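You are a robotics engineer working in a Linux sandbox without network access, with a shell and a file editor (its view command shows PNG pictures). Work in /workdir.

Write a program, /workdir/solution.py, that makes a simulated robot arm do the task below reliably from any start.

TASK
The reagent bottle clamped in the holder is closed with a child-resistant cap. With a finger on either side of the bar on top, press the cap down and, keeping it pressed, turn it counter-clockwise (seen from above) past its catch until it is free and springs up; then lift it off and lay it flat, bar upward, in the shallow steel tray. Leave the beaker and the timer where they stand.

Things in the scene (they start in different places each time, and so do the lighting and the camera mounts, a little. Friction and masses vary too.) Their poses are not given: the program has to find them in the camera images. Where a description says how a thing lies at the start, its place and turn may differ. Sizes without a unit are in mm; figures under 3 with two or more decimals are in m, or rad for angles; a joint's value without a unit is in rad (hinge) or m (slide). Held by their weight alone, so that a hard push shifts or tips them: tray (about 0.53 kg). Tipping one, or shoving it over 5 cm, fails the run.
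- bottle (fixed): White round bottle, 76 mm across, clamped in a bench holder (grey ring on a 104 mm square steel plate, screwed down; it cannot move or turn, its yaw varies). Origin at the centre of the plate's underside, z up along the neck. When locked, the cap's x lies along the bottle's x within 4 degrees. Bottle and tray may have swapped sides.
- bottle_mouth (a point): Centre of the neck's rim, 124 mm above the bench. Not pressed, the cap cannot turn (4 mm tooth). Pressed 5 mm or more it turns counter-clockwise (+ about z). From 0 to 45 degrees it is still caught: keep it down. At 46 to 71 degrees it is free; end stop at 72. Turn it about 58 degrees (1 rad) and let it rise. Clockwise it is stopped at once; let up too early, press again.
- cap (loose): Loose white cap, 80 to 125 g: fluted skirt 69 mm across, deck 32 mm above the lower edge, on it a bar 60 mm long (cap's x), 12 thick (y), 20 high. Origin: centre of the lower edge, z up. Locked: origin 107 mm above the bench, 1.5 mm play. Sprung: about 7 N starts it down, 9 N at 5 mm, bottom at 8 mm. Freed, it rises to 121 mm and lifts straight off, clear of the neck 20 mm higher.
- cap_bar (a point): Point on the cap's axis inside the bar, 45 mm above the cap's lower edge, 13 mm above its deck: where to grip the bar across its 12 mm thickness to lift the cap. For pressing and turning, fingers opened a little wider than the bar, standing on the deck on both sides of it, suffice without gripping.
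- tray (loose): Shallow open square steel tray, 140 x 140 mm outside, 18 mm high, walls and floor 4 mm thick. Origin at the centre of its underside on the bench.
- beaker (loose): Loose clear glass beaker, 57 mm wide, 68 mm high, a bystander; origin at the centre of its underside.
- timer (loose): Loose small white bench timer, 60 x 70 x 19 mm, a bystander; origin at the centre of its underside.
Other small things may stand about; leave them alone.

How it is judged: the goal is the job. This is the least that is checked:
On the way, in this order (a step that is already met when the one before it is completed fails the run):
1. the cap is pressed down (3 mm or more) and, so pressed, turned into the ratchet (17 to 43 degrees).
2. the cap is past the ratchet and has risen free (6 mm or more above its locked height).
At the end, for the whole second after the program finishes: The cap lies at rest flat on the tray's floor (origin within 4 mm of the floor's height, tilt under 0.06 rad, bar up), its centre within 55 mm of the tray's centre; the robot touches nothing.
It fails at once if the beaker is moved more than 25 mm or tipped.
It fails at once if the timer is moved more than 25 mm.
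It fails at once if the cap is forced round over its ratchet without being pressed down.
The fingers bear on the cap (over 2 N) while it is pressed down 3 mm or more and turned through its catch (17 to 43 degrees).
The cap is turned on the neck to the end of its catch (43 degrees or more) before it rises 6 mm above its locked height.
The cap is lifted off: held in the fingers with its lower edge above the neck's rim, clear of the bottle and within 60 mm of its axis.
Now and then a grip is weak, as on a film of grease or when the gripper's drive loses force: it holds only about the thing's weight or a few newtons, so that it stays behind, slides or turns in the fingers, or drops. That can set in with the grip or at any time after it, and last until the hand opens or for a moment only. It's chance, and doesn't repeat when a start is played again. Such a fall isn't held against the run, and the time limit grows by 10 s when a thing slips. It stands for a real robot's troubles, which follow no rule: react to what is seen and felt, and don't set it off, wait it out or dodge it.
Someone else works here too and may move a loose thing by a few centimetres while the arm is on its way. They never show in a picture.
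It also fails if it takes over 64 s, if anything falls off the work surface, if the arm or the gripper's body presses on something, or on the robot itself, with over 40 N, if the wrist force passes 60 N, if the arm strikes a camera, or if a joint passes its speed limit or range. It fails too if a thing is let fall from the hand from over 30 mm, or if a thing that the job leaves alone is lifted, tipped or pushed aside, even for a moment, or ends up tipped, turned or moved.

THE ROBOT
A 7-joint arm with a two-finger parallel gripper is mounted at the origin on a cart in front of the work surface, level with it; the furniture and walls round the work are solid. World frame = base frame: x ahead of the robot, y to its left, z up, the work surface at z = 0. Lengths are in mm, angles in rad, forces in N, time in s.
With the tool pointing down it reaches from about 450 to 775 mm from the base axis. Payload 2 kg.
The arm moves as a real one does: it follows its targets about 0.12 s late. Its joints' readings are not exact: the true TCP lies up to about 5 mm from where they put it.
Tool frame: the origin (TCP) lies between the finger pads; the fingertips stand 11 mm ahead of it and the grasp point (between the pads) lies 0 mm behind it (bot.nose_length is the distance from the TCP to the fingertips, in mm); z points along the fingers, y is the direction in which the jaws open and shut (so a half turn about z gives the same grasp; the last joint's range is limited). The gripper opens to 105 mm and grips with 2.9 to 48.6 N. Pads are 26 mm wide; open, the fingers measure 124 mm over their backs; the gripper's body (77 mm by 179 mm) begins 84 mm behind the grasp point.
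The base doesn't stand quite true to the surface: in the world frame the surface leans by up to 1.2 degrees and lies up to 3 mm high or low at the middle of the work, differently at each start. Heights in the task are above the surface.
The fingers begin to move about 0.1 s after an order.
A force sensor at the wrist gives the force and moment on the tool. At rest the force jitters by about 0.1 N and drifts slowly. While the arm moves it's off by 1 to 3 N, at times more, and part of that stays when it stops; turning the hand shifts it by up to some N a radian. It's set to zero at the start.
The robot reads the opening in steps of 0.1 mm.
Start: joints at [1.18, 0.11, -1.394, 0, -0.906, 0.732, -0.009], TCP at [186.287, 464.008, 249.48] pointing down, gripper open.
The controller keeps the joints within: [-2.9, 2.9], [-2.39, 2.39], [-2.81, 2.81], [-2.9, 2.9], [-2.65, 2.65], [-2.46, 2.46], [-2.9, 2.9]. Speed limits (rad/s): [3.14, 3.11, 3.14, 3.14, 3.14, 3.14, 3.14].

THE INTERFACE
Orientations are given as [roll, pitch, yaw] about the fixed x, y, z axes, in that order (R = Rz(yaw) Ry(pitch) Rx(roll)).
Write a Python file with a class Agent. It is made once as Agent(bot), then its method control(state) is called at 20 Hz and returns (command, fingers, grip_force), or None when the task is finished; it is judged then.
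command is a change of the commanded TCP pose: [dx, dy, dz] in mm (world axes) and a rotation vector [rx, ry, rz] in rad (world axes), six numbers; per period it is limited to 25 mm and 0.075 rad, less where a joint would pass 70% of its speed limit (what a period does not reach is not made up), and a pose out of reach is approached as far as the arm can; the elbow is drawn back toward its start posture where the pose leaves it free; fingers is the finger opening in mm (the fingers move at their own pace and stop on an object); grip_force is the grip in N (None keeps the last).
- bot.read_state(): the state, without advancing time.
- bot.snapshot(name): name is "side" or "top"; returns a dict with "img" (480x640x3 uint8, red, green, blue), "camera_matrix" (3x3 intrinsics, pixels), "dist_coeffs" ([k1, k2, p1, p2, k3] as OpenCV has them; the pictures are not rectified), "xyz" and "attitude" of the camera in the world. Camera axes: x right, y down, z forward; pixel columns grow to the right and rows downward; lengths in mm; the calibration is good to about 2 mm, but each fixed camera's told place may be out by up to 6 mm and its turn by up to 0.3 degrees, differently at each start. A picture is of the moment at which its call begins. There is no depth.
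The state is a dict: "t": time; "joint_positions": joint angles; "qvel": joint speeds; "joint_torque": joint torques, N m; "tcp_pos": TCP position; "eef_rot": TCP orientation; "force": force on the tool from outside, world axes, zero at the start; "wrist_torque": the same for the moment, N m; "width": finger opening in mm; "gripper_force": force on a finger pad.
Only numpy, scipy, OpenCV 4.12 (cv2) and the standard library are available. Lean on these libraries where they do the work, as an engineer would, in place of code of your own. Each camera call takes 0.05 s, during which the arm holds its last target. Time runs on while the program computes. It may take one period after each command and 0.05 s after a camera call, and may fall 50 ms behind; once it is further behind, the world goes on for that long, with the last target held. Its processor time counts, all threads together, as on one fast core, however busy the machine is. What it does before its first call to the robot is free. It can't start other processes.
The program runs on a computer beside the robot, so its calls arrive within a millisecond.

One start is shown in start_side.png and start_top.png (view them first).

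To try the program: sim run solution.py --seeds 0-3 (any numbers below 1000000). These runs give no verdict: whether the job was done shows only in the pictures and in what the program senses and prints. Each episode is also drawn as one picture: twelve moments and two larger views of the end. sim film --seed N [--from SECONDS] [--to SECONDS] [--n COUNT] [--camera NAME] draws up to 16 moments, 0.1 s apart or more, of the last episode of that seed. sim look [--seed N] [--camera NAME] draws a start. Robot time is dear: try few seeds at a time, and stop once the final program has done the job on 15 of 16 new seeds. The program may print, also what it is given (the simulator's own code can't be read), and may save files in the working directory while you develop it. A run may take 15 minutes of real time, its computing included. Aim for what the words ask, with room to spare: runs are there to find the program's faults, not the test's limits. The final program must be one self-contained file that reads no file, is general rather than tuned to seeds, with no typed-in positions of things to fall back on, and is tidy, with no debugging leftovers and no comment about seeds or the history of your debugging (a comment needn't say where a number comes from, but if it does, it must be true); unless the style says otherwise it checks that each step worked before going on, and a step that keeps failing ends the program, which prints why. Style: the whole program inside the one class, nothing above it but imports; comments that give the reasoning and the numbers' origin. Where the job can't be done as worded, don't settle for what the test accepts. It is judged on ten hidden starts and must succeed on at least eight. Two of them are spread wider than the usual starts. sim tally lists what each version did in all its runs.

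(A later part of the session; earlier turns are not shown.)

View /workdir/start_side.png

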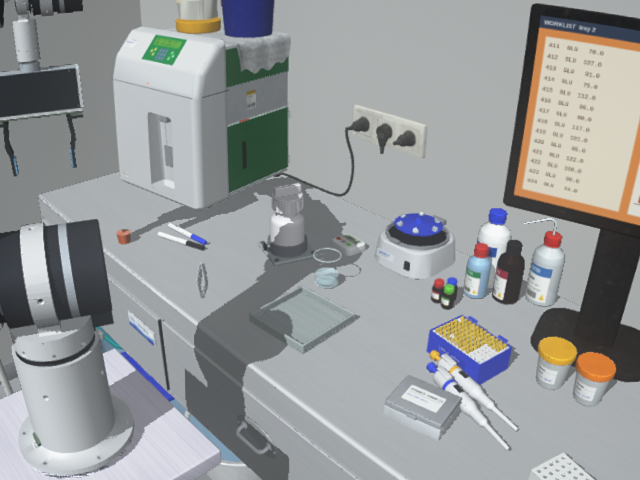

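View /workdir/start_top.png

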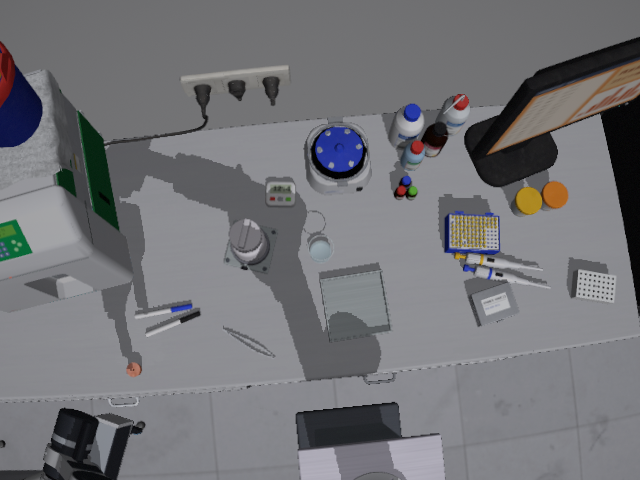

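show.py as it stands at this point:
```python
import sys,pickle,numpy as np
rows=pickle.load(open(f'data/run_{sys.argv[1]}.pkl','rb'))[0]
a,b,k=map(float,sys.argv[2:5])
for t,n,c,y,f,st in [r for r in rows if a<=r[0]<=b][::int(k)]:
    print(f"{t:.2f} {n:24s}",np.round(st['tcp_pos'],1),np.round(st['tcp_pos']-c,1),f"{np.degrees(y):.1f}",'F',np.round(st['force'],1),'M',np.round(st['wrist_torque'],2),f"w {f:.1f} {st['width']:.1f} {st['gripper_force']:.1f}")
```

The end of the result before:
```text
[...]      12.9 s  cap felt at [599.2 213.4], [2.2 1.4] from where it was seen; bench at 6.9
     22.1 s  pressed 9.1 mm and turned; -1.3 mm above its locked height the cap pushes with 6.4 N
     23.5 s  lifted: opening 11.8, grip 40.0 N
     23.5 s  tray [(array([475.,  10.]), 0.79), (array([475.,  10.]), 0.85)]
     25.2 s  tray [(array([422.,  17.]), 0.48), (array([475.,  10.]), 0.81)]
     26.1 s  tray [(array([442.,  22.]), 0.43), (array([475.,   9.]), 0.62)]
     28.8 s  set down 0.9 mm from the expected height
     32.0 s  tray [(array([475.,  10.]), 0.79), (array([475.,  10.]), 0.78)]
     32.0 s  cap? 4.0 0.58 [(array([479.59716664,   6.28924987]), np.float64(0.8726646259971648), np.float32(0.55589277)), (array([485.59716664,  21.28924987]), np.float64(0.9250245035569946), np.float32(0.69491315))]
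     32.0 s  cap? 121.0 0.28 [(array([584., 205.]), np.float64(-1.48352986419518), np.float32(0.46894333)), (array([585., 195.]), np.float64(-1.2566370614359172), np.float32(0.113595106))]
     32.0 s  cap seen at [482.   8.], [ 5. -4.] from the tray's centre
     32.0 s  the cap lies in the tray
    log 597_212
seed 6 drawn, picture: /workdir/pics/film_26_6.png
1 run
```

View /workdir/pics/film_26_6.png

```bash
cd /workdir; python3 show.py 597_212 5 30 3
```

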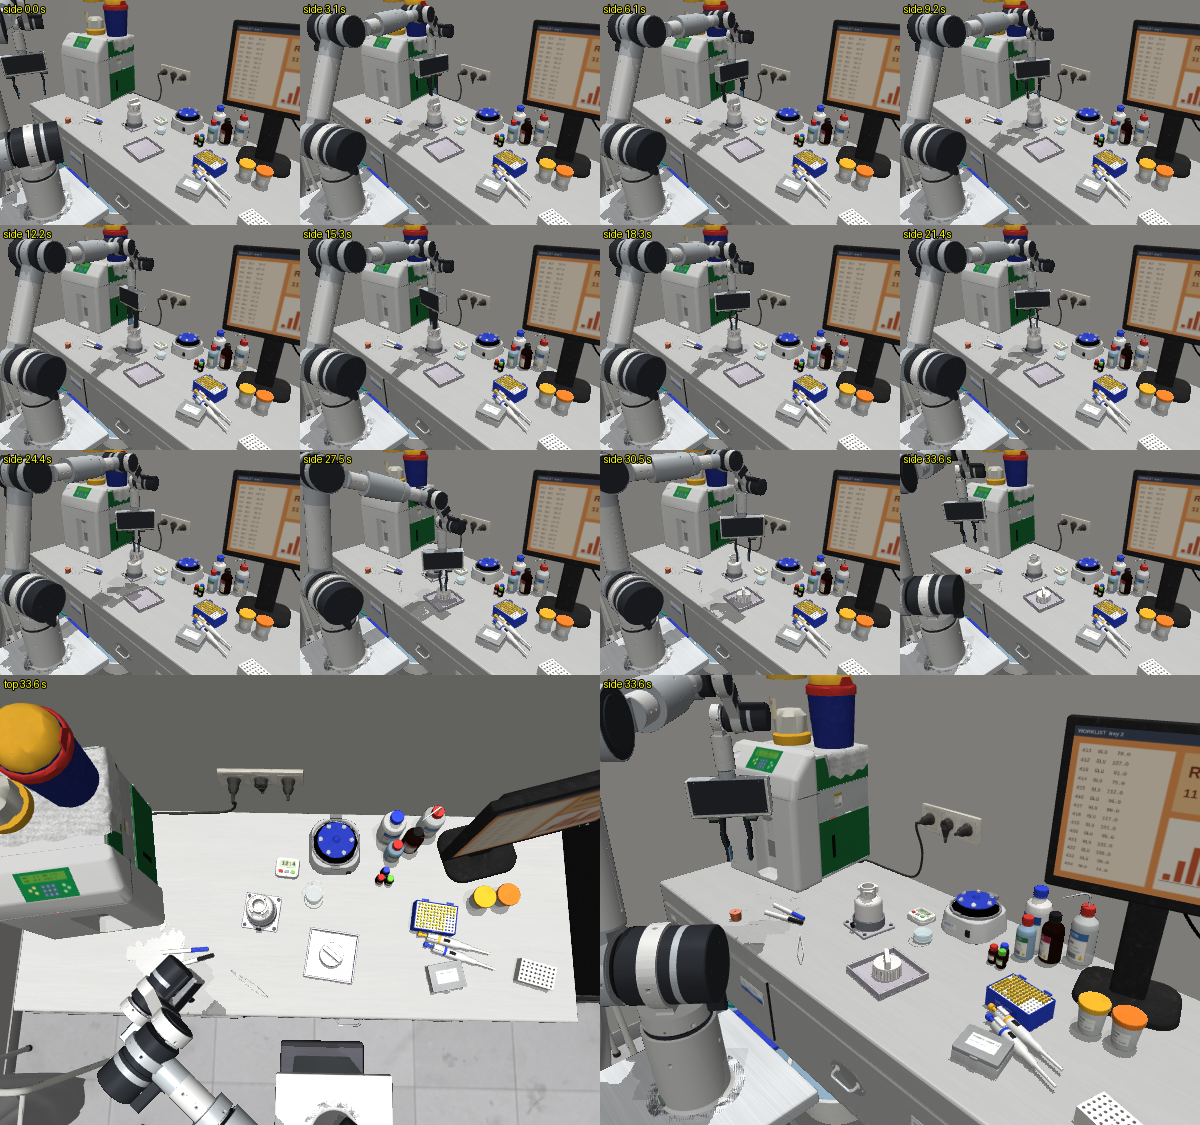

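```text
5.03 _feel_cap/_move          [601.5 216.6 179.2] [ 0.3  0.1 -4.7] -98.0 F [-0.7  0.1  0.3] M [0.   0.02 0.02] w 20.0 20.0 0.0
5.18 _feel_cap/_move          [601.6 216.7 181.1] [ 0.4  0.2 -2.8] -98.0 F [-0.9  0.  -0.1] M [-0.    0.01  0.01] w 100.0 20.0 0.0
5.33 _feel_cap/_move          [601.4 216.5 181.7] [ 0.2  0.  -2.2] -98.0 F [-0.9  0.2 -0.1] M [0.01 0.01 0.02] w 100.0 23.8 0.0
5.48 _feel_cap/_descend       [601.4 216.6 182.9] [ 0.2  0.1 -1. ] -98.0 F [-0.5  0.   0.1] M [0.   0.02 0.02] w 100.0 47.4 0.0
5.63 _feel_cap/_descend       [601.5 216.6 183.9] [0.3 0.1 4.4] -98.0 F [-0.5  0.2  0.1] M [0.   0.01 0.01] w 100.0 73.4 0.0
5.78 _feel_cap/_descend       [601.9 216.7 183.7] [0.7 0.2 8.8] -98.0 F [-1.   0.1  0.5] M [-0.01  0.02  0.02] w 100.0 96.8 0.0
5.93 _feel_cap/_descend       [601.1 216.5 179.4] [-0.1 -0.   9. ] -98.0 F [-0.7  0.3  0.2] M [-0.    0.01  0.01] w 100.0 99.9 0.0
6.08 _feel_cap/_descend       [601.3 216.5 175. ] [0.1 0.  9.1] -98.0 F [-0.9  0.1  0.9] M [0.01 0.01 0.01] w 100.0 100.0 0.0
6.23 _feel_cap/_descend       [601.3 216.6 169. ] [0.1 0.1 5.1] -98.0 F [-0.8  0.5  0.4] M [0.02 0.02 0.01] w 100.0 100.0 0.0
6.38 _feel_cap/_descend       [601.  216.4 165. ] [-0.2 -0.1  1.1] -98.0 F [-0.8  0.3 -0. ] M [0.   0.02 0.02] w 100.0 100.0 0.0
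6.53 _feel_cap/_descend       [601.3 216.6 164.8] [0.1 0.1 0.8] -98.0 F [-0.8  0.1  0.1] M [0.01 0.01 0.02] w 100.0 100.0 0.0
6.68 _feel_cap/_centre        [601.4 216.6 164.6] [0.2 0.1 0.7] -98.0 F [-0.7  0.1  0.1] M [0.01 0.02 0.02] w 100.0 100.0 0.0
6.83 _feel_cap/_centre        [601.4 216.6 164.5] [0.2 0.1 0.6] -98.0 F [-0.7  0.2 -0.1] M [0.01 0.02 0.01] w 95.5 100.0 0.0
6.98 _feel_cap/_centre        [601.4 216.6 164.6] [0.2 0.1 0.7] -98.0 F [-0.8  0.2  0. ] M [0.   0.01 0.01] w 91.0 96.2 0.0
7.13 _feel_cap/_centre        [601.4 216.6 164.5] [0.2 0.1 0.6] -98.0 F [-0.7  0.1 -0.1] M [0.01 0.02 0.01] w 86.5 91.8 0.0
7.28 _feel_cap/_centre        [601.4 216.6 164.5] [0.2 0.1 0.6] -98.0 F [-0.7  0.   0.1] M [0.01 0.01 0.01] w 82.0 87.3 0.0
7.43 _feel_cap/_centre        [601.4 216.6 164.5] [0.2 0.1 0.5] -98.0 F [-0.7  0.3  0. ] M [0.   0.01 0.02] w 77.5 82.8 0.0
7.58 _feel_cap/_centre        [601.5 216.6 164.5] [0.3 0.1 0.6] -98.0 F [-0.7 -0.   0. ] M [0.01 0.01 0.01] w 73.0 78.2 0.0
7.73 _feel_cap/_centre        [601.5 216.6 164.5] [0.3 0.1 0.5] -98.0 F [-0.7  0.2  0.2] M [0.01 0.02 0.01] w 68.5 73.8 0.0
7.88 _feel_cap/_centre        [601.5 216.6 164.4] [0.3 0.1 0.5] -98.0 F [-0.7  0.2  0.1] M [0.01 0.01 0.02] w 64.0 69.2 0.0
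8.03 _feel_cap/_centre        [601.5 216.6 164.4] [0.3 0.1 0.5] -98.0 F [-0.7  0.1 -0.1] M [0.   0.01 0.02] w 60.5 64.8 0.0
8.18 _feel_cap/_move          [601.2 216.5 164.4] [ 0.   0.  -9.5] -98.0 F [-6.5 -1.5  2.2] M [-0.34  1.28  0.04] w 79.4 61.0 2.7
8.33 _feel_cap/_move          [600.8 216.4 167.8] [ -0.4  -0.1 -16.1] -98.0 F [-1.1  0.1 -0.1] M [0.01 0.03 0.01] w 79.4 76.8 0.0
8.48 _feel_cap/_move          [602.  216.8 179.4] [ 0.8  0.3 -4.5] -98.0 F [-0.6  0.2  0.7] M [0.01 0.01 0.01] w 79.4 79.2 0.0
8.63 _feel_cap/_move          [601.7 216.6 182.9] [ 0.5  0.1 -1. ] -99.5 F [-0.8  0.   0. ] M [0.01 0.01 0.02] w 50.0 79.4 0.0
8.78 _feel_cap/_move          [601.3 216.6 183.5] [ 0.2  0.  -0.4] -104.0 F [-0.5  0.3  0.2] M [0.01 0.01 0.02] w 50.0 60.5 0.0
8.93 _feel_cap/_move          [601.3 216.6 183.9] [ 0.4  0.  -0. ] -111.2 F [-0.7  0.2 -0.3] M [0.   0.01 0.  ] w 50.0 50.5 0.0
9.08 _feel_cap/_move          [601.4 216.6 184. ] [ 0.6 -0.   0.1] -120.5 F [0.2 0.2 0.1] M [-0.   -0.    0.01] w 50.0 50.0 0.0
9.23 _feel_cap/_move          [601.4 216.6 184.3] [ 0.8 -0.   0.3] -131.4 F [ 0.2 -1.  -0. ] M [-0.01  0.01 -0.  ] w 50.0 50.0 0.0
9.38 _feel_cap/_move          [601.4 216.6 184.6] [ 1.  -0.1  0.6] -143.0 F [ 1.1 -0.7 -0.6] M [-0.02 -0.02 -0.02] w 50.0 50.0 0.0
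9.53 _feel_cap/_move          [601.5 216.6 184.9] [ 1.2 -0.1  1. ] -154.6 F [ 0.8 -0.9  0.5] M [-0.02 -0.02 -0.04] w 50.0 50.0 0.0
9.68 _feel_cap/_move          [601.5 216.6 185.2] [ 1.5 -0.1  1.3] -165.5 F [ 1.2 -1.2 -0.3] M [-0.03 -0.03 -0.05] w 50.0 50.0 0.0
9.83 _feel_cap/_move          [601.6 216.6 185.5] [ 1.7 -0.2  1.6] -174.8 F [ 1.2 -1.7  0.2] M [-0.04 -0.03 -0.07] w 50.0 50.0 0.0
9.98 _feel_cap/_move          [601.6 216.7 185.7] [ 1.8 -0.1  1.8] -182.0 F [ 1.3 -2.  -0.5] M [-0.05 -0.03 -0.08] w 50.0 50.0 0.0
10.13 _feel_cap/_move          [601.6 216.6 185.9] [ 1.9 -0.2  2. ] -186.5 F [ 1.6 -2.3  0.4] M [-0.06 -0.04 -0.1 ] w 50.0 50.0 0.0
10.28 _feel_cap/_move          [601.6 216.7 186.1] [ 2.  -0.1  2.1] -188.0 F [ 1.5 -2.7  0.1] M [-0.08 -0.03 -0.11] w 50.0 50.0 0.0
10.43 _feel_cap/_descend       [601.5 216.7 186.2] [ 1.8 -0.2  2.3] -188.0 F [ 1.2 -2.8 -0.2] M [-0.08 -0.03 -0.1 ] w 50.0 50.0 0.0
10.58 _feel_cap/_descend       [601.3 216.8 186.3] [ 1.6 -0.   3.9] -188.0 F [ 1.6 -2.7  0.3] M [-0.06 -0.05 -0.11] w 50.0 50.0 0.0
10.73 _feel_cap/_descend       [599.5 216.9 184.3] [-0.2  0.1  6.4] -188.0 F [ 1.1 -3.  -0.2] M [-0.08 -0.01 -0.1 ] w 50.0 50.0 0.0
10.88 _feel_cap/_descend       [598.5 216.8 180.4] [-1.1 -0.   7. ] -188.0 F [ 1.4 -2.6  0.1] M [-0.07 -0.04 -0.1 ] w 50.0 50.0 0.0
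11.03 _feel_cap/_descend       [598.7 216.8 176.9] [-1.  -0.1  8. ] -188.0 F [ 1.  -2.6  0.4] M [-0.06 -0.03 -0.1 ] w 50.0 50.0 0.0
11.18 _feel_cap/_descend       [599.5 217.1 172.3] [-0.2  0.2  7.9] -188.0 F [ 1.9 -2.9  0. ] M [-0.06 -0.04 -0.11] w 50.0 50.0 0.0
11.33 _feel_cap/_descend       [599.4 217.  166.4] [-0.2  0.2  2.5] -188.0 F [ 1.5 -2.5 -0.2] M [-0.06 -0.04 -0.1 ] w 50.0 50.0 0.0
11.48 _feel_cap/_descend       [599.5 217.  164.6] [-0.2  0.2  0.6] -188.0 F [ 1.4 -2.7  0.3] M [-0.06 -0.04 -0.11] w 50.0 50.0 0.0
11.63 _feel_cap/_centre        [599.7 217.1 164.6] [-0.   0.3  0.7] -188.0 F [ 1.3 -2.8  0.1] M [-0.07 -0.04 -0.1 ] w 50.0 50.0 0.0
11.78 _feel_cap/_centre        [599.7 217.1 164.5] [-0.   0.3  0.6] -188.0 F [ 1.5 -2.7  0.3] M [-0.07 -0.04 -0.11] w 48.5 50.0 0.0
11.93 _feel_cap/_centre        [599.7 217.1 164.4] [0.  0.3 0.5] -188.0 F [ 1.4 -2.8  0.2] M [-0.06 -0.05 -0.1 ] w 44.0 49.0 0.0
12.08 _feel_cap/_centre        [599.7 217.1 164.4] [0.  0.3 0.5] -188.0 F [ 1.4 -2.6  0.1] M [-0.07 -0.05 -0.1 ] w 39.5 44.8 0.0
12.23 _feel_cap/_centre        [599.7 217.1 164.4] [0.  0.3 0.5] -188.0 F [ 1.4 -2.6  0.2] M [-0.07 -0.05 -0.1 ] w 35.0 40.2 0.0
12.38 _feel_cap/_centre        [599.7 217.1 164.4] [0.  0.3 0.5] -188.0 F [ 1.3 -2.8  0.2] M [-0.06 -0.03 -0.1 ] w 30.5 35.8 0.0
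12.53 _feel_cap/_centre        [599.7 217.2 164.3] [0.  0.3 0.4] -188.0 F [ 1.4 -2.8  0.3] M [-0.06 -0.04 -0.11] w 26.0 31.2 0.0
12.68 _feel_cap/_centre        [599.8 217.1 164.4] [0.1 0.3 0.5] -188.0 F [ 1.5 -2.7  0.1] M [-0.06 -0.03 -0.1 ] w 21.5 26.8 0.0
12.83 _feel_cap/_centre        [599.8 217.1 164.3] [0.1 0.3 0.4] -188.0 F [ 1.4 -2.7  0.2] M [-0.06 -0.04 -0.1 ] w 17.0 22.2 0.0
12.98 _unlock/_move            [599.7 216.7 164.3] [0.3 1.5 1.4] -188.0 F [-1.3 -7.8  0.6] M [-1.11  0.52 -0.11] w 35.4 17.9 2.6
13.13 _unlock/_move            [600.3 216.6 163.7] [1.1 3.2 1.7] -188.0 F [ 1.9 -2.1  0.4] M [-0.04 -0.05 -0.11] w 35.4 27.1 0.0
13.28 _unlock/_move            [598.7 216.  161. ] [-0.5  2.6 -0.9] -188.0 F [ 1.5 -2.9 -0.1] M [-0.06 -0.03 -0.11] w 35.4 35.0 0.0
13.43 _unlock/_move            [598.9 215.4 160.7] [-0.3  1.9 -1.2] -188.0 F [ 1.2 -2.7  0. ] M [-0.07 -0.04 -0.09] w 35.4 35.4 0.0
13.58 _unlock/_move            [599.3 214.  160.7] [ 0.1  0.5 -1.2] -188.0 F [ 1.4 -2.6  0.1] M [-0.08 -0.04 -0.11] w 35.4 35.4 0.0
13.73 _unlock/_wait            [599.7 213.3 161.6] [ 0.5 -0.1 -0.3] -188.0 F [ 1.6 -2.9 -0.2] M [-0.07 -0.05 -0.1 ] w 14.5 35.4 0.0
13.88 _unlock/_wait            [599.8 213.2 162.3] [ 0.6 -0.2  0.4] -188.0 F [ 1.5 -2.8  0.1] M [-0.06 -0.03 -0.1 ] w 14.5 24.6 0.0
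14.03 _unlock/_tare            [599.8 213.5 162.5] [0.6 0.1 0.6] -188.0 F [ 1.4 -2.8 -0. ] M [-0.06 -0.04 -0.11] w 14.5 15.0 0.0
14.18 _unlock/_descend         [599.7 213.7 162.5] [0.5 0.3 1.5] -188.0 F [ 1.4 -2.7  0. ] M [-0.07 -0.03 -0.11] w 14.5 14.5 0.0
14.33 _unlock/_descend         [599.7 213.7 162.1] [0.5 0.3 2.4] -188.0 F [ 1.3 -2.6  0. ] M [-0.07 -0.04 -0.11] w 14.5 14.5 0.0
14.48 _unlock/_descend         [599.4 213.7 161. ] [0.2 0.3 2.7] -188.0 F [ 1.6 -2.6  0. ] M [-0.06 -0.04 -0.11] w 14.5 14.5 0.0
14.63 _unlock/_descend         [599.2 213.6 160.1] [-0.   0.2  3.1] -188.0 F [ 1.5 -2.6  0.1] M [-0.06 -0.04 -0.1 ] w 14.5 14.5 0.0
14.78 _unlock/_descend         [598.9 213.6 159.1] [-0.3  0.1  3.5] -188.0 F [ 1.2 -2.6  0.1] M [-0.06 -0.05 -0.11] w 14.5 14.5 0.0
14.93 _unlock/_descend         [598.8 213.5 158.2] [-0.4  0.1  4. ] -188.0 F [ 1.4 -2.7  0.2] M [-0.06 -0.04 -0.1 ] w 14.5 14.5 0.0
15.08 _unlock/_descend         [599.  213.6 156.8] [-0.2  0.2  3.9] -188.0 F [-0.1 -2.9  7. ] M [-0.04  0.35 -0.1 ] w 14.5 14.5 3.3
15.23 _unlock/_descend         [599.  213.6 155.8] [-0.2  0.2  4.3] -188.0 F [-0.4 -2.9  7.3] M [-0.03  0.44 -0.09] w 14.5 14.5 3.5
15.38 _unlock/_descend         [599.  213.6 154.5] [-0.2  0.1  4.3] -188.0 F [-0.6 -2.4  7.6] M [-0.    0.47 -0.09] w 14.5 14.5 3.7
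15.53 _unlock/_descend         [599.  213.6 153.2] [-0.2  0.2  4.4] -188.0 F [-0.8 -2.7  8.2] M [ 0.01  0.51 -0.1 ] w 14.5 14.5 4.0
15.68 _unlock/_descend         [599.  213.6 152. ] [-0.2  0.2  4.4] -188.0 F [-0.8 -2.4  8.6] M [ 0.03  0.56 -0.09] w 14.5 14.5 4.2
15.83 _unlock/_descend         [599.  213.6 150.7] [-0.2  0.2  4.5] -188.0 F [-1.1 -2.7  9. ] M [ 0.04  0.6  -0.1 ] w 14.5 14.5 4.5
15.98 _unlock/_descend         [599.  213.6 149.5] [-0.2  0.1  4.6] -188.0 F [-1.1 -2.4  9.4] M [ 0.05  0.63 -0.1 ] w 14.5 14.5 4.7
16.13 _unlock/_descend         [599.  213.6 148.2] [-0.2  0.2  4.8] -188.0 F [-1.7 -2.4 10.3] M [ 0.06  0.68 -0.09] w 14.5 14.5 5.0
16.28 _unlock/_wait            [598.9 213.6 147.9] [-0.3  0.2  4.4] -188.0 F [-2.6 -2.6 15.5] M [ 0.02  0.96 -0.1 ] w 14.5 14.5 7.6
16.43 _unlock/_step            [599.1 213.5 147.8] [-0.1  0.1  4.4] -182.0 F [-1.8 -4.1 15.4] M [-0.32  0.85 -0.16] w 14.5 14.5 7.6
16.58 _unlock/_step            [599.4 213.6 147.8] [0.2 0.2 4.4] -176.0 F [-0.6 -4.6 14.8] M [-0.48  0.58 -0.14] w 14.5 14.5 7.5
16.73 _unlock/_step            [600.  213.9 147.9] [0.8 0.5 4.4] -170.0 F [-0.1 -2.5 13. ] M [ 0.03  0.5  -0.14] w 14.5 14.5 6.6
16.88 _unlock/_step            [600.6 214.3 147.9] [1.4 0.9 4.4] -163.9 F [ 0.6 -2.2 12.3] M [-0.06  0.26 -0.12] w 14.5 14.5 6.2
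17.03 _unlock/_step            [600.6 214.2 147.9] [1.4 0.8 4.5] -157.9 F [ 0.4 -4.4 12.2] M [-0.38  0.3  -0.13] w 14.5 14.5 6.5
17.18 _unlock/_step            [600.6 214.2 147.9] [1.4 0.8 4.4] -151.9 F [-0.  -4.  12.8] M [-0.56  0.33 -0.12] w 14.5 14.5 6.6
17.33 _unlock/_step            [600.7 214.2 147.9] [1.5 0.8 4.5] -145.9 F [ 0.4 -2.7 12.1] M [-0.36  0.19 -0.09] w 14.5 14.5 6.4
17.48 _unlock/_step            [600.6 214.3 147.9] [1.4 0.9 4.5] -139.9 F [-0.5 -1.  12.9] M [ 0.06  0.59 -0.13] w 14.5 14.5 7.3
17.63 _unlock/_step            [600.5 214.3 147.9] [1.3 0.8 4.4] -133.9 F [-3.3 -0.4 13.9] M [ 0.15  1.03 -0.12] w 14.5 14.5 7.9
17.78 _unlock/_step            [600.5 214.3 147.9] [1.3 0.9 4.5] -127.8 F [-3.2  0.1 14.7] M [ 0.19  1.11 -0.11] w 14.5 14.6 7.7
17.93 _unlock/_wait            [600.6 214.4 147.9] [1.4 1.  4.5] -124.5 F [-1.3 -0.3 13.6] M [ 0.18  0.58 -0.07] w 14.5 14.5 7.0
18.08 _unlock/_wait            [600.6 214.4 147.9] [1.4 1.  4.4] -124.5 F [-0.3 -0.1 13.3] M [ 0.11  0.31 -0.05] w 14.5 14.5 6.7
18.23 _unlock/_move            [600.6 214.4 147.9] [1.4 1.  4.5] -127.2 F [-0.9 -0.2 13.6] M [ 0.04  0.44 -0.05] w 14.5 14.5 6.8
18.38 _unlock/_move            [600.6 214.4 147.9] [1.4 1.  4.4] -130.0 F [-1.7 -1.2 13.8] M [-0.1   0.62  0.07] w 14.5 14.5 7.0
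18.53 _unlock/_move            [600.6 214.4 147.9] [1.4 1.  3.1] -130.0 F [-2.5 -1.  14.4] M [-0.13  0.85  0.07] w 14.5 14.5 7.1
18.68 _unlock/_move            [600.5 214.4 147.9] [1.3 1.  0.4] -130.0 F [-2.7 -1.5 14.6] M [-0.18  0.89  0.08] w 14.5 14.5 7.2
18.83 _unlock/_move            [600.5 214.4 147.9] [ 1.3  1.  -3. ] -130.0 F [-1.1 -0.6 13.9] M [-0.01  0.54  0.06] w 14.5 14.5 6.9
18.98 _unlock/_move            [600.4 214.4 148.6] [ 1.2  1.  -6. ] -130.0 F [0.6 0.1 9. ] M [0.14 0.09 0.  ] w 14.5 14.5 4.4
19.13 _unlock/_move            [600.5 214.4 150.8] [ 1.3  1.  -7.1] -130.0 F [ 0.1 -0.2  8.1] M [0.06 0.17 0.  ] w 14.5 14.5 4.0
19.28 _unlock/_move            [600.5 214.4 152.9] [ 1.3  1.  -7.2] -130.0 F [ 0.8 -0.1  7.2] M [0.08 0.07 0.  ] w 14.5 14.5 3.6
19.43 _unlock/_move            [600.5 214.4 154.4] [ 1.3  1.  -6.5] -130.0 F [ 1.2 -0.2  6.7] M [ 0.08 -0.02 -0.01] w 14.5 14.5 3.4
19.58 _unlock/_move            [600.5 214.4 155.6] [ 1.3  1.  -5.4] -130.0 F [ 1.  -0.5  6.5] M [ 0.03 -0.01 -0.01] w 14.5 14.5 3.1
19.73 _unlock/_move            [600.5 214.4 155.6] [ 1.3  1.  -5.3] -130.0 F [ 1.2 -0.3  6.3] M [ 0.05 -0.03 -0.01] w 14.5 14.5 3.2
19.88 _unlock/_move            [600.5 214.4 155.6] [ 1.3  1.  -5.3] -130.0 F [ 1.1 -0.3  6.4] M [ 0.06 -0.04 -0.  ] w 14.5 14.5 3.2
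20.03 _unlock/_move            [600.5 214.4 155.7] [ 1.3  0.9 -5.3] -130.0 F [ 1.4 -0.4  6.5] M [ 0.06 -0.04 -0.  ] w 14.5 14.5 3.2
20.18 _unlock/_move            [600.5 214.4 155.6] [ 1.3  1.  -5.3] -130.0 F [ 1.  -0.2  6.3] M [ 0.06 -0.04 -0.01] w 14.5 14.5 3.2
20.33 _unlock/_move            [600.5 214.4 155.6] [ 1.3  1.  -5.3] -130.0 F [ 1.2 -0.3  6.4] M [ 0.05 -0.04 -0.01] w 14.5 14.5 3.2
20.48 _unlock/_move            [600.5 214.4 155.6] [ 1.3  0.9 -5.3] -130.0 F [ 1.2 -0.3  6.3] M [ 0.06 -0.04 -0.01] w 14.5 14.5 3.2
20.63 _unlock/_move            [600.5 214.4 155.7] [ 1.3  1.  -5.2] -130.0 F [ 1.1 -0.3  6.5] M [ 0.05 -0.04 -0.  ] w 14.5 14.5 3.2
20.78 _unlock/_move            [600.5 214.4 155.6] [ 1.3  0.9 -5.3] -130.0 F [ 1.2 -0.2  6.5] M [ 0.06 -0.04 -0.01] w 14.5 14.5 3.2
20.93 _unlock/_move            [600.5 214.4 155.6] [ 1.3  1.  -5.3] -130.0 F [ 1.2 -0.3  6.4] M [ 0.05 -0.05 -0.  ] w 14.5 14.5 3.2
21.08 _unlock/_tare            [600.5 214.4 155.6] [ 1.3  0.9 -5.3] -130.0 F [ 1.1 -0.2  6.3] M [ 0.05 -0.05 -0.01] w 14.5 14.5 3.2
21.23 _unlock/_move            [600.5 214.4 155.6] [ 1.3  1.  -6.8] -130.0 F [ 1.2 -0.3  6.5] M [ 0.05 -0.04 -0.01] w 22.0 14.5 3.2
21.38 _unlock/_move            [600.8 214.1 156.6] [ 1.6  0.7 -9.5] -130.0 F [ 2.6 -2.2  5.6] M [-0.39 -0.29 -0.03] w 22.0 21.5 2.8
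21.53 _unlock/_move            [600.5 213.9 160.1] [  1.3   0.4 -10.2] -130.0 F [ 2.5 -1.7  4.2] M [-0.32 -0.34 -0.02] w 22.0 22.0 2.1
21.68 _unlock/_move            [599.3 213.5 166.4] [ 0.1  0.1 -6.4] -130.0 F [ 1.5 -0.8  1.9] M [-0.15 -0.16 -0.03] w 22.0 22.0 1.0
21.83 _unlock/_move            [599.1 213.5 171. ] [-0.1  0.1 -1.9] -130.0 F [ 0.9 -0.1  0.2] M [-0.   -0.01 -0.03] w 22.0 22.0 0.0
21.98 _unlock/_tare            [599.  213.4 172.2] [-0.2  0.  -0.7] -130.0 F [ 0.8 -0.4 -0.1] M [-0.01 -0.01 -0.02] w 22.0 22.0 0.0
22.13 _lift_off/_grip          [599.2 213.5 172.9] [ 0.   0.1 -0. ] -130.0 F [ 0.4 -0.2  0. ] M [-0.   -0.03 -0.01] w 0.0 22.0 0.0
22.28 _lift_off/_grip          [599.3 213.5 173.3] [0.1 0.1 0.4] -130.0 F [-0.4  0.6  0.5] M [ 0.02 -0.11  0.06] w 0.0 11.9 40.2
22.43 _lift_off/_grip          [599.3 213.5 173.3] [0.1 0.1 0.4] -130.0 F [ 0.5 -0.3 -0.5] M [-0.01  0.01 -0.02] w 0.0 11.8 40.0
22.58 _lift_off/_tare          [599.3 213.5 173.3] [0.1 0.1 0.4] -130.0 F [ 0.4 -0.3 -0.5] M [-0.01  0.02 -0.01] w 0.0 11.8 40.0
22.73 _lift_off/_move          [599.3 213.5 173.3] [ 0.1  0.1 -1.9] -130.0 F [ 0.4 -0.3 -0.5] M [-0.    0.01 -0.01] w 0.0 11.8 40.0
22.88 _lift_off/_move          [599.1 213.5 175.3] [-0.1  0.  -6.1] -130.0 F [ 0.5  0.1 -1.1] M [-0.01 -0.01 -0.01] w 0.0 11.8 40.0
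23.03 _lift_off/_move          [599.3 213.5 181.5] [ 0.1  0.1 -8.4] -130.0 F [ 0.5 -0.6 -0.7] M [-0.01 -0.02 -0.03] w 0.0 11.8 40.0
23.18 _lift_off/_move          [599.4 213.6 189.9] [ 0.2  0.2 -8.5] -130.0 F [ 0.3 -0.6 -1. ] M [-0.   -0.02 -0.01] w 0.0 11.8 40.0
23.33 _lift_off/_move          [599.5 213.6 198.5] [ 0.3  0.2 -6.1] -130.0 F [ 0.6 -0.2 -0.7] M [-0.02 -0.01 -0.02] w 0.0 11.8 40.0
23.48 _lift_off/_move          [599.6 213.6 204.9] [ 0.4  0.2 -2.1] -130.0 F [ 0.6 -0.1 -0.6] M [-0.01 -0.01 -0.01] w 0.0 11.8 40.0
23.73 _lay_in_tray/_move       [599.4 213.6 207.5] [3.1 5.1 0.6] -130.0 F [ 0.5 -0.5 -1.1] M [-0.01 -0.02 -0.02] w 0.0 11.8 40.0
23.88 _lay_in_tray/_move       [596.9 212.1 210.4] [ 9.3 18.   3.5] -130.0 F [ 0.7  0.5 -0.3] M [ 0.04 -0.04 -0.02] w 0.0 11.8 40.0
24.03 _lay_in_tray/_move       [587.9 198.5 209.1] [13.9 26.7  2.1] -130.0 F [ 1.3  0.3 -1.1] M [ 0.02 -0.03 -0.02] w 0.0 11.8 40.0
24.18 _lay_in_tray/_move       [575.1 176.5 209.2] [18.1 32.9  2.3] -130.0 F [ 0.8 -0.3 -0.8] M [ 0.03 -0.03 -0.01] w 0.0 11.8 40.0
24.33 _lay_in_tray/_move       [558.7 149.  209.5] [20.5 36.6  2.6] -130.0 F [ 0.3 -0.5 -0.4] M [ 0.01 -0.02 -0.03] w 0.0 11.8 40.0
24.48 _lay_in_tray/_move       [540.2 118.  209.7] [20.8 36.8  2.8] -130.0 F [ 0.8 -0.3 -1.4] M [-0.01 -0.02 -0.02] w 0.0 11.8 40.0
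24.63 _lay_in_tray/_move       [521.4  86.7 209.9] [19.1 33.6  3. ] -130.0 F [ 0.2  0.9 -0.4] M [-0.02 -0.01 -0.02] w 0.0 11.8 40.0
24.78 _lay_in_tray/_move       [504.3  58.1 209.9] [15.4 27.4  3. ] -130.0 F [-0.6 -0.9 -0.7] M [-0.03 -0.   -0.02] w 0.0 11.8 40.0
24.93 _lay_in_tray/_move       [490.6  34.9 209.7] [10.4 18.6  2.7] -130.0 F [ 1.  -1.2 -0.7] M [-0.04 -0.   -0.02] w 0.0 11.8 40.0
25.08 _lay_in_tray/_move       [481.3  19.  208.5] [4.1 7.6 1.6] -130.0 F [ 0.8 -0.3 -1. ] M [-0.05  0.   -0.04] w 0.0 11.8 40.0
25.33 _lay_in_tray/_move       [477.5  12.2 207.6] [0.3 0.8 5.7] -130.0 F [ 0.6 -0.2 -0.4] M [ 0.   -0.02 -0.02] w 0.0 11.8 40.0
25.48 _lay_in_tray/_move       [476.8  11.7 203.6] [-0.4  0.3 26. ] -130.0 F [ 0.9 -0.3  0.3] M [-0.01 -0.04 -0.02] w 0.0 11.8 40.0
25.63 _lay_in_tray/_move       [477.6  11.7 183.1] [ 0.4  0.3 40.8] -130.0 F [-0.  -1.  -0.6] M [-0.01 -0.04 -0.02] w 0.0 11.8 40.0
25.78 _lay_in_tray/_move       [476.7  11.7 148.1] [-0.5  0.3 38.8] -130.0 F [ 0.8  0.1 -0.4] M [-0.01 -0.02 -0.03] w 0.0 11.8 40.0
25.93 _lay_in_tray/_move       [475.9  11.7 114.4] [-1.3  0.3 23.2] -130.0 F [ 0.7 -0.7 -1.9] M [-0.01 -0.01 -0.02] w 0.0 11.8 40.0
26.08 _lay_in_tray/_move       [475.7  11.7  94. ] [-1.5  0.3  4.1] -130.0 F [ 0.1 -0.7 -1.7] M [-0.   -0.01 -0.02] w 0.0 11.8 40.0
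26.33 _lay_in_tray/_descend    [477.4  11.8  90.9] [0.2 0.3 1. ] -130.0 F [ 0.7 -0.3 -0.9] M [-0.   -0.02 -0.01] w 0.0 11.8 40.0
26.48 _lay_in_tray/_descend    [477.7  11.3  91. ] [ 0.5 -0.1  3.3] -130.0 F [ 0.5 -0.5 -0.7] M [-0.01 -0.02 -0.03] w 0.0 11.8 40.0
26.63 _lay_in_tray/_descend    [477.8  11.3  89. ] [ 0.6 -0.2  3.6] -130.0 F [ 0.6 -0.1 -0.6] M [-0.   -0.01 -0.02] w 0.0 11.8 40.0
26.78 _lay_in_tray/_descend    [477.4  11.3  86.3] [ 0.2 -0.1  3.1] -130.0 F [ 0.5 -0.1 -0.5] M [-0.   -0.02 -0.03] w 0.0 11.8 40.0
26.93 _lay_in_tray/_descend    [477.4  11.3  84. ] [ 0.2 -0.1  3.1] -130.0 F [ 0.5 -0.3 -0.8] M [-0.   -0.01 -0.01] w 0.0 11.8 40.0
27.08 _lay_in_tray/_descend    [477.4  11.3  81.7] [ 0.2 -0.1  3. ] -130.0 F [ 0.7 -0.4 -0.6] M [-0.01 -0.01 -0.02] w 0.0 11.8 40.0
27.23 _lay_in_tray/_descend    [477.3  11.3  79.4] [ 0.1 -0.1  3. ] -130.0 F [ 0.5 -0.6 -0.6] M [-0.   -0.02 -0.02] w 0.0 11.8 40.0
27.38 _lay_in_tray/_descend    [477.4  11.3  77.2] [ 0.2 -0.1  3. ] -130.0 F [ 0.2 -0.5 -0.6] M [-0.   -0.01 -0.02] w 0.0 11.8 40.0
27.53 _lay_in_tray/_descend    [477.3  11.3  74.9] [ 0.1 -0.1  3. ] -130.0 F [ 0.6 -0.3 -0.9] M [ 0.   -0.02 -0.02] w 0.0 11.8 40.0
27.68 _lay_in_tray/_descend    [477.3  11.3  72.7] [ 0.1 -0.2  3. ] -130.0 F [ 0.8 -0.5 -0.7] M [-0.01 -0.01 -0.02] w 0.0 11.8 40.0
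27.83 _lay_in_tray/_descend    [477.4  11.3  70.5] [ 0.2 -0.1  3. ] -130.0 F [ 0.3 -0.4 -0.6] M [ 0.   -0.02 -0.02] w 0.0 11.8 40.0
27.98 _lay_in_tray/_descend    [477.3  11.3  68.2] [ 0.1 -0.1  3. ] -130.0 F [ 0.4 -0.8 -0.4] M [-0.01 -0.01 -0.01] w 0.0 11.8 40.0
28.13 _lay_in_tray/_descend    [477.3  11.3  65.9] [ 0.1 -0.2  3. ] -130.0 F [ 0.4 -0.1 -0.7] M [-0.02 -0.01 -0.01] w 0.0 11.8 40.0
28.28 _lay_in_tray/_descend    [477.3  11.3  63.7] [ 0.1 -0.1  3. ] -130.0 F [ 0.6 -0.5 -0.7] M [ 0.   -0.02 -0.03] w 0.0 11.8 40.0
28.43 _lay_in_tray/_descend    [477.3  11.3  61.4] [ 0.1 -0.1  3. ] -130.0 F [ 0.8 -0.2 -0.7] M [-0.01 -0.02 -0.01] w 0.0 11.8 40.0
28.58 _lay_in_tray/_descend    [477.4  11.3  59.2] [ 0.2 -0.1  3. ] -130.0 F [ 0.6 -0.5 -0.7] M [-0.   -0.03 -0.03] w 0.0 11.8 40.0
28.73 _lay_in_tray/_descend    [477.3  11.3  56.9] [ 0.1 -0.1  3. ] -130.0 F [ 0.5 -0.7  2.6] M [-0.08  0.01 -0.01] w 0.0 11.9 40.0
28.88 _lay_in_tray/_move       [477.6  11.2  56.7] [ 0.  -0.   0.3] -130.0 F [-2.  -2.9 18.3] M [-0.38  0.84  0.  ] w 0.0 11.9 40.1
29.03 _lay_in_tray/_wait       [477.6  11.2  56.8] [ 0. -0. -0.] -130.0 F [-1.8 -2.9 18.2] M [-0.38  0.85 -0.  ] w 40.0 11.9 40.1
29.18 _lay_in_tray/_wait       [477.6  11.3  56.5] [ 0.   0.1 -0.3] -130.0 F [ 0.5 -0.7 -0.4] M [-0.02 -0.   -0.02] w 40.0 22.6 0.0
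29.33 _lay_in_tray/_wait       [477.6  11.3  56.5] [ 0.   0.  -0.3] -130.0 F [ 0.4 -0.4 -0.2] M [-0.02 -0.02 -0.01] w 40.0 38.9 0.0
29.48 _lay_in_tray/_wait       [477.6  11.3  56.5] [ 0.   0.  -0.3] -130.0 F [ 0.6 -0.5  0.1] M [-0.01 -0.01 -0.01] w 40.0 40.0 0.0
29.63 _look_for_cap/_move      [477.6  11.3  56.5] [ 0.1  0.1 -4.5] -130.0 F [ 0.7 -0.5  0.1] M [-0.01 -0.02 -0.01] w 40.0 40.0 0.0
29.78 _look_for_cap/_move      [475.9  11.2  57.7] [ -1.7   0.  -24.8] -130.0 F [ 0.7 -0.8 -1.2] M [ 0.   -0.02 -0.01] w 40.0 40.0 0.0
29.93 _look_for_cap/_move      [475.6  11.3  77.9] [ -2.    0.  -39.8] -130.0 F [ 0.5 -0.2 -0.7] M [-0.   -0.02 -0.01] w 40.0 40.0 0.0
```

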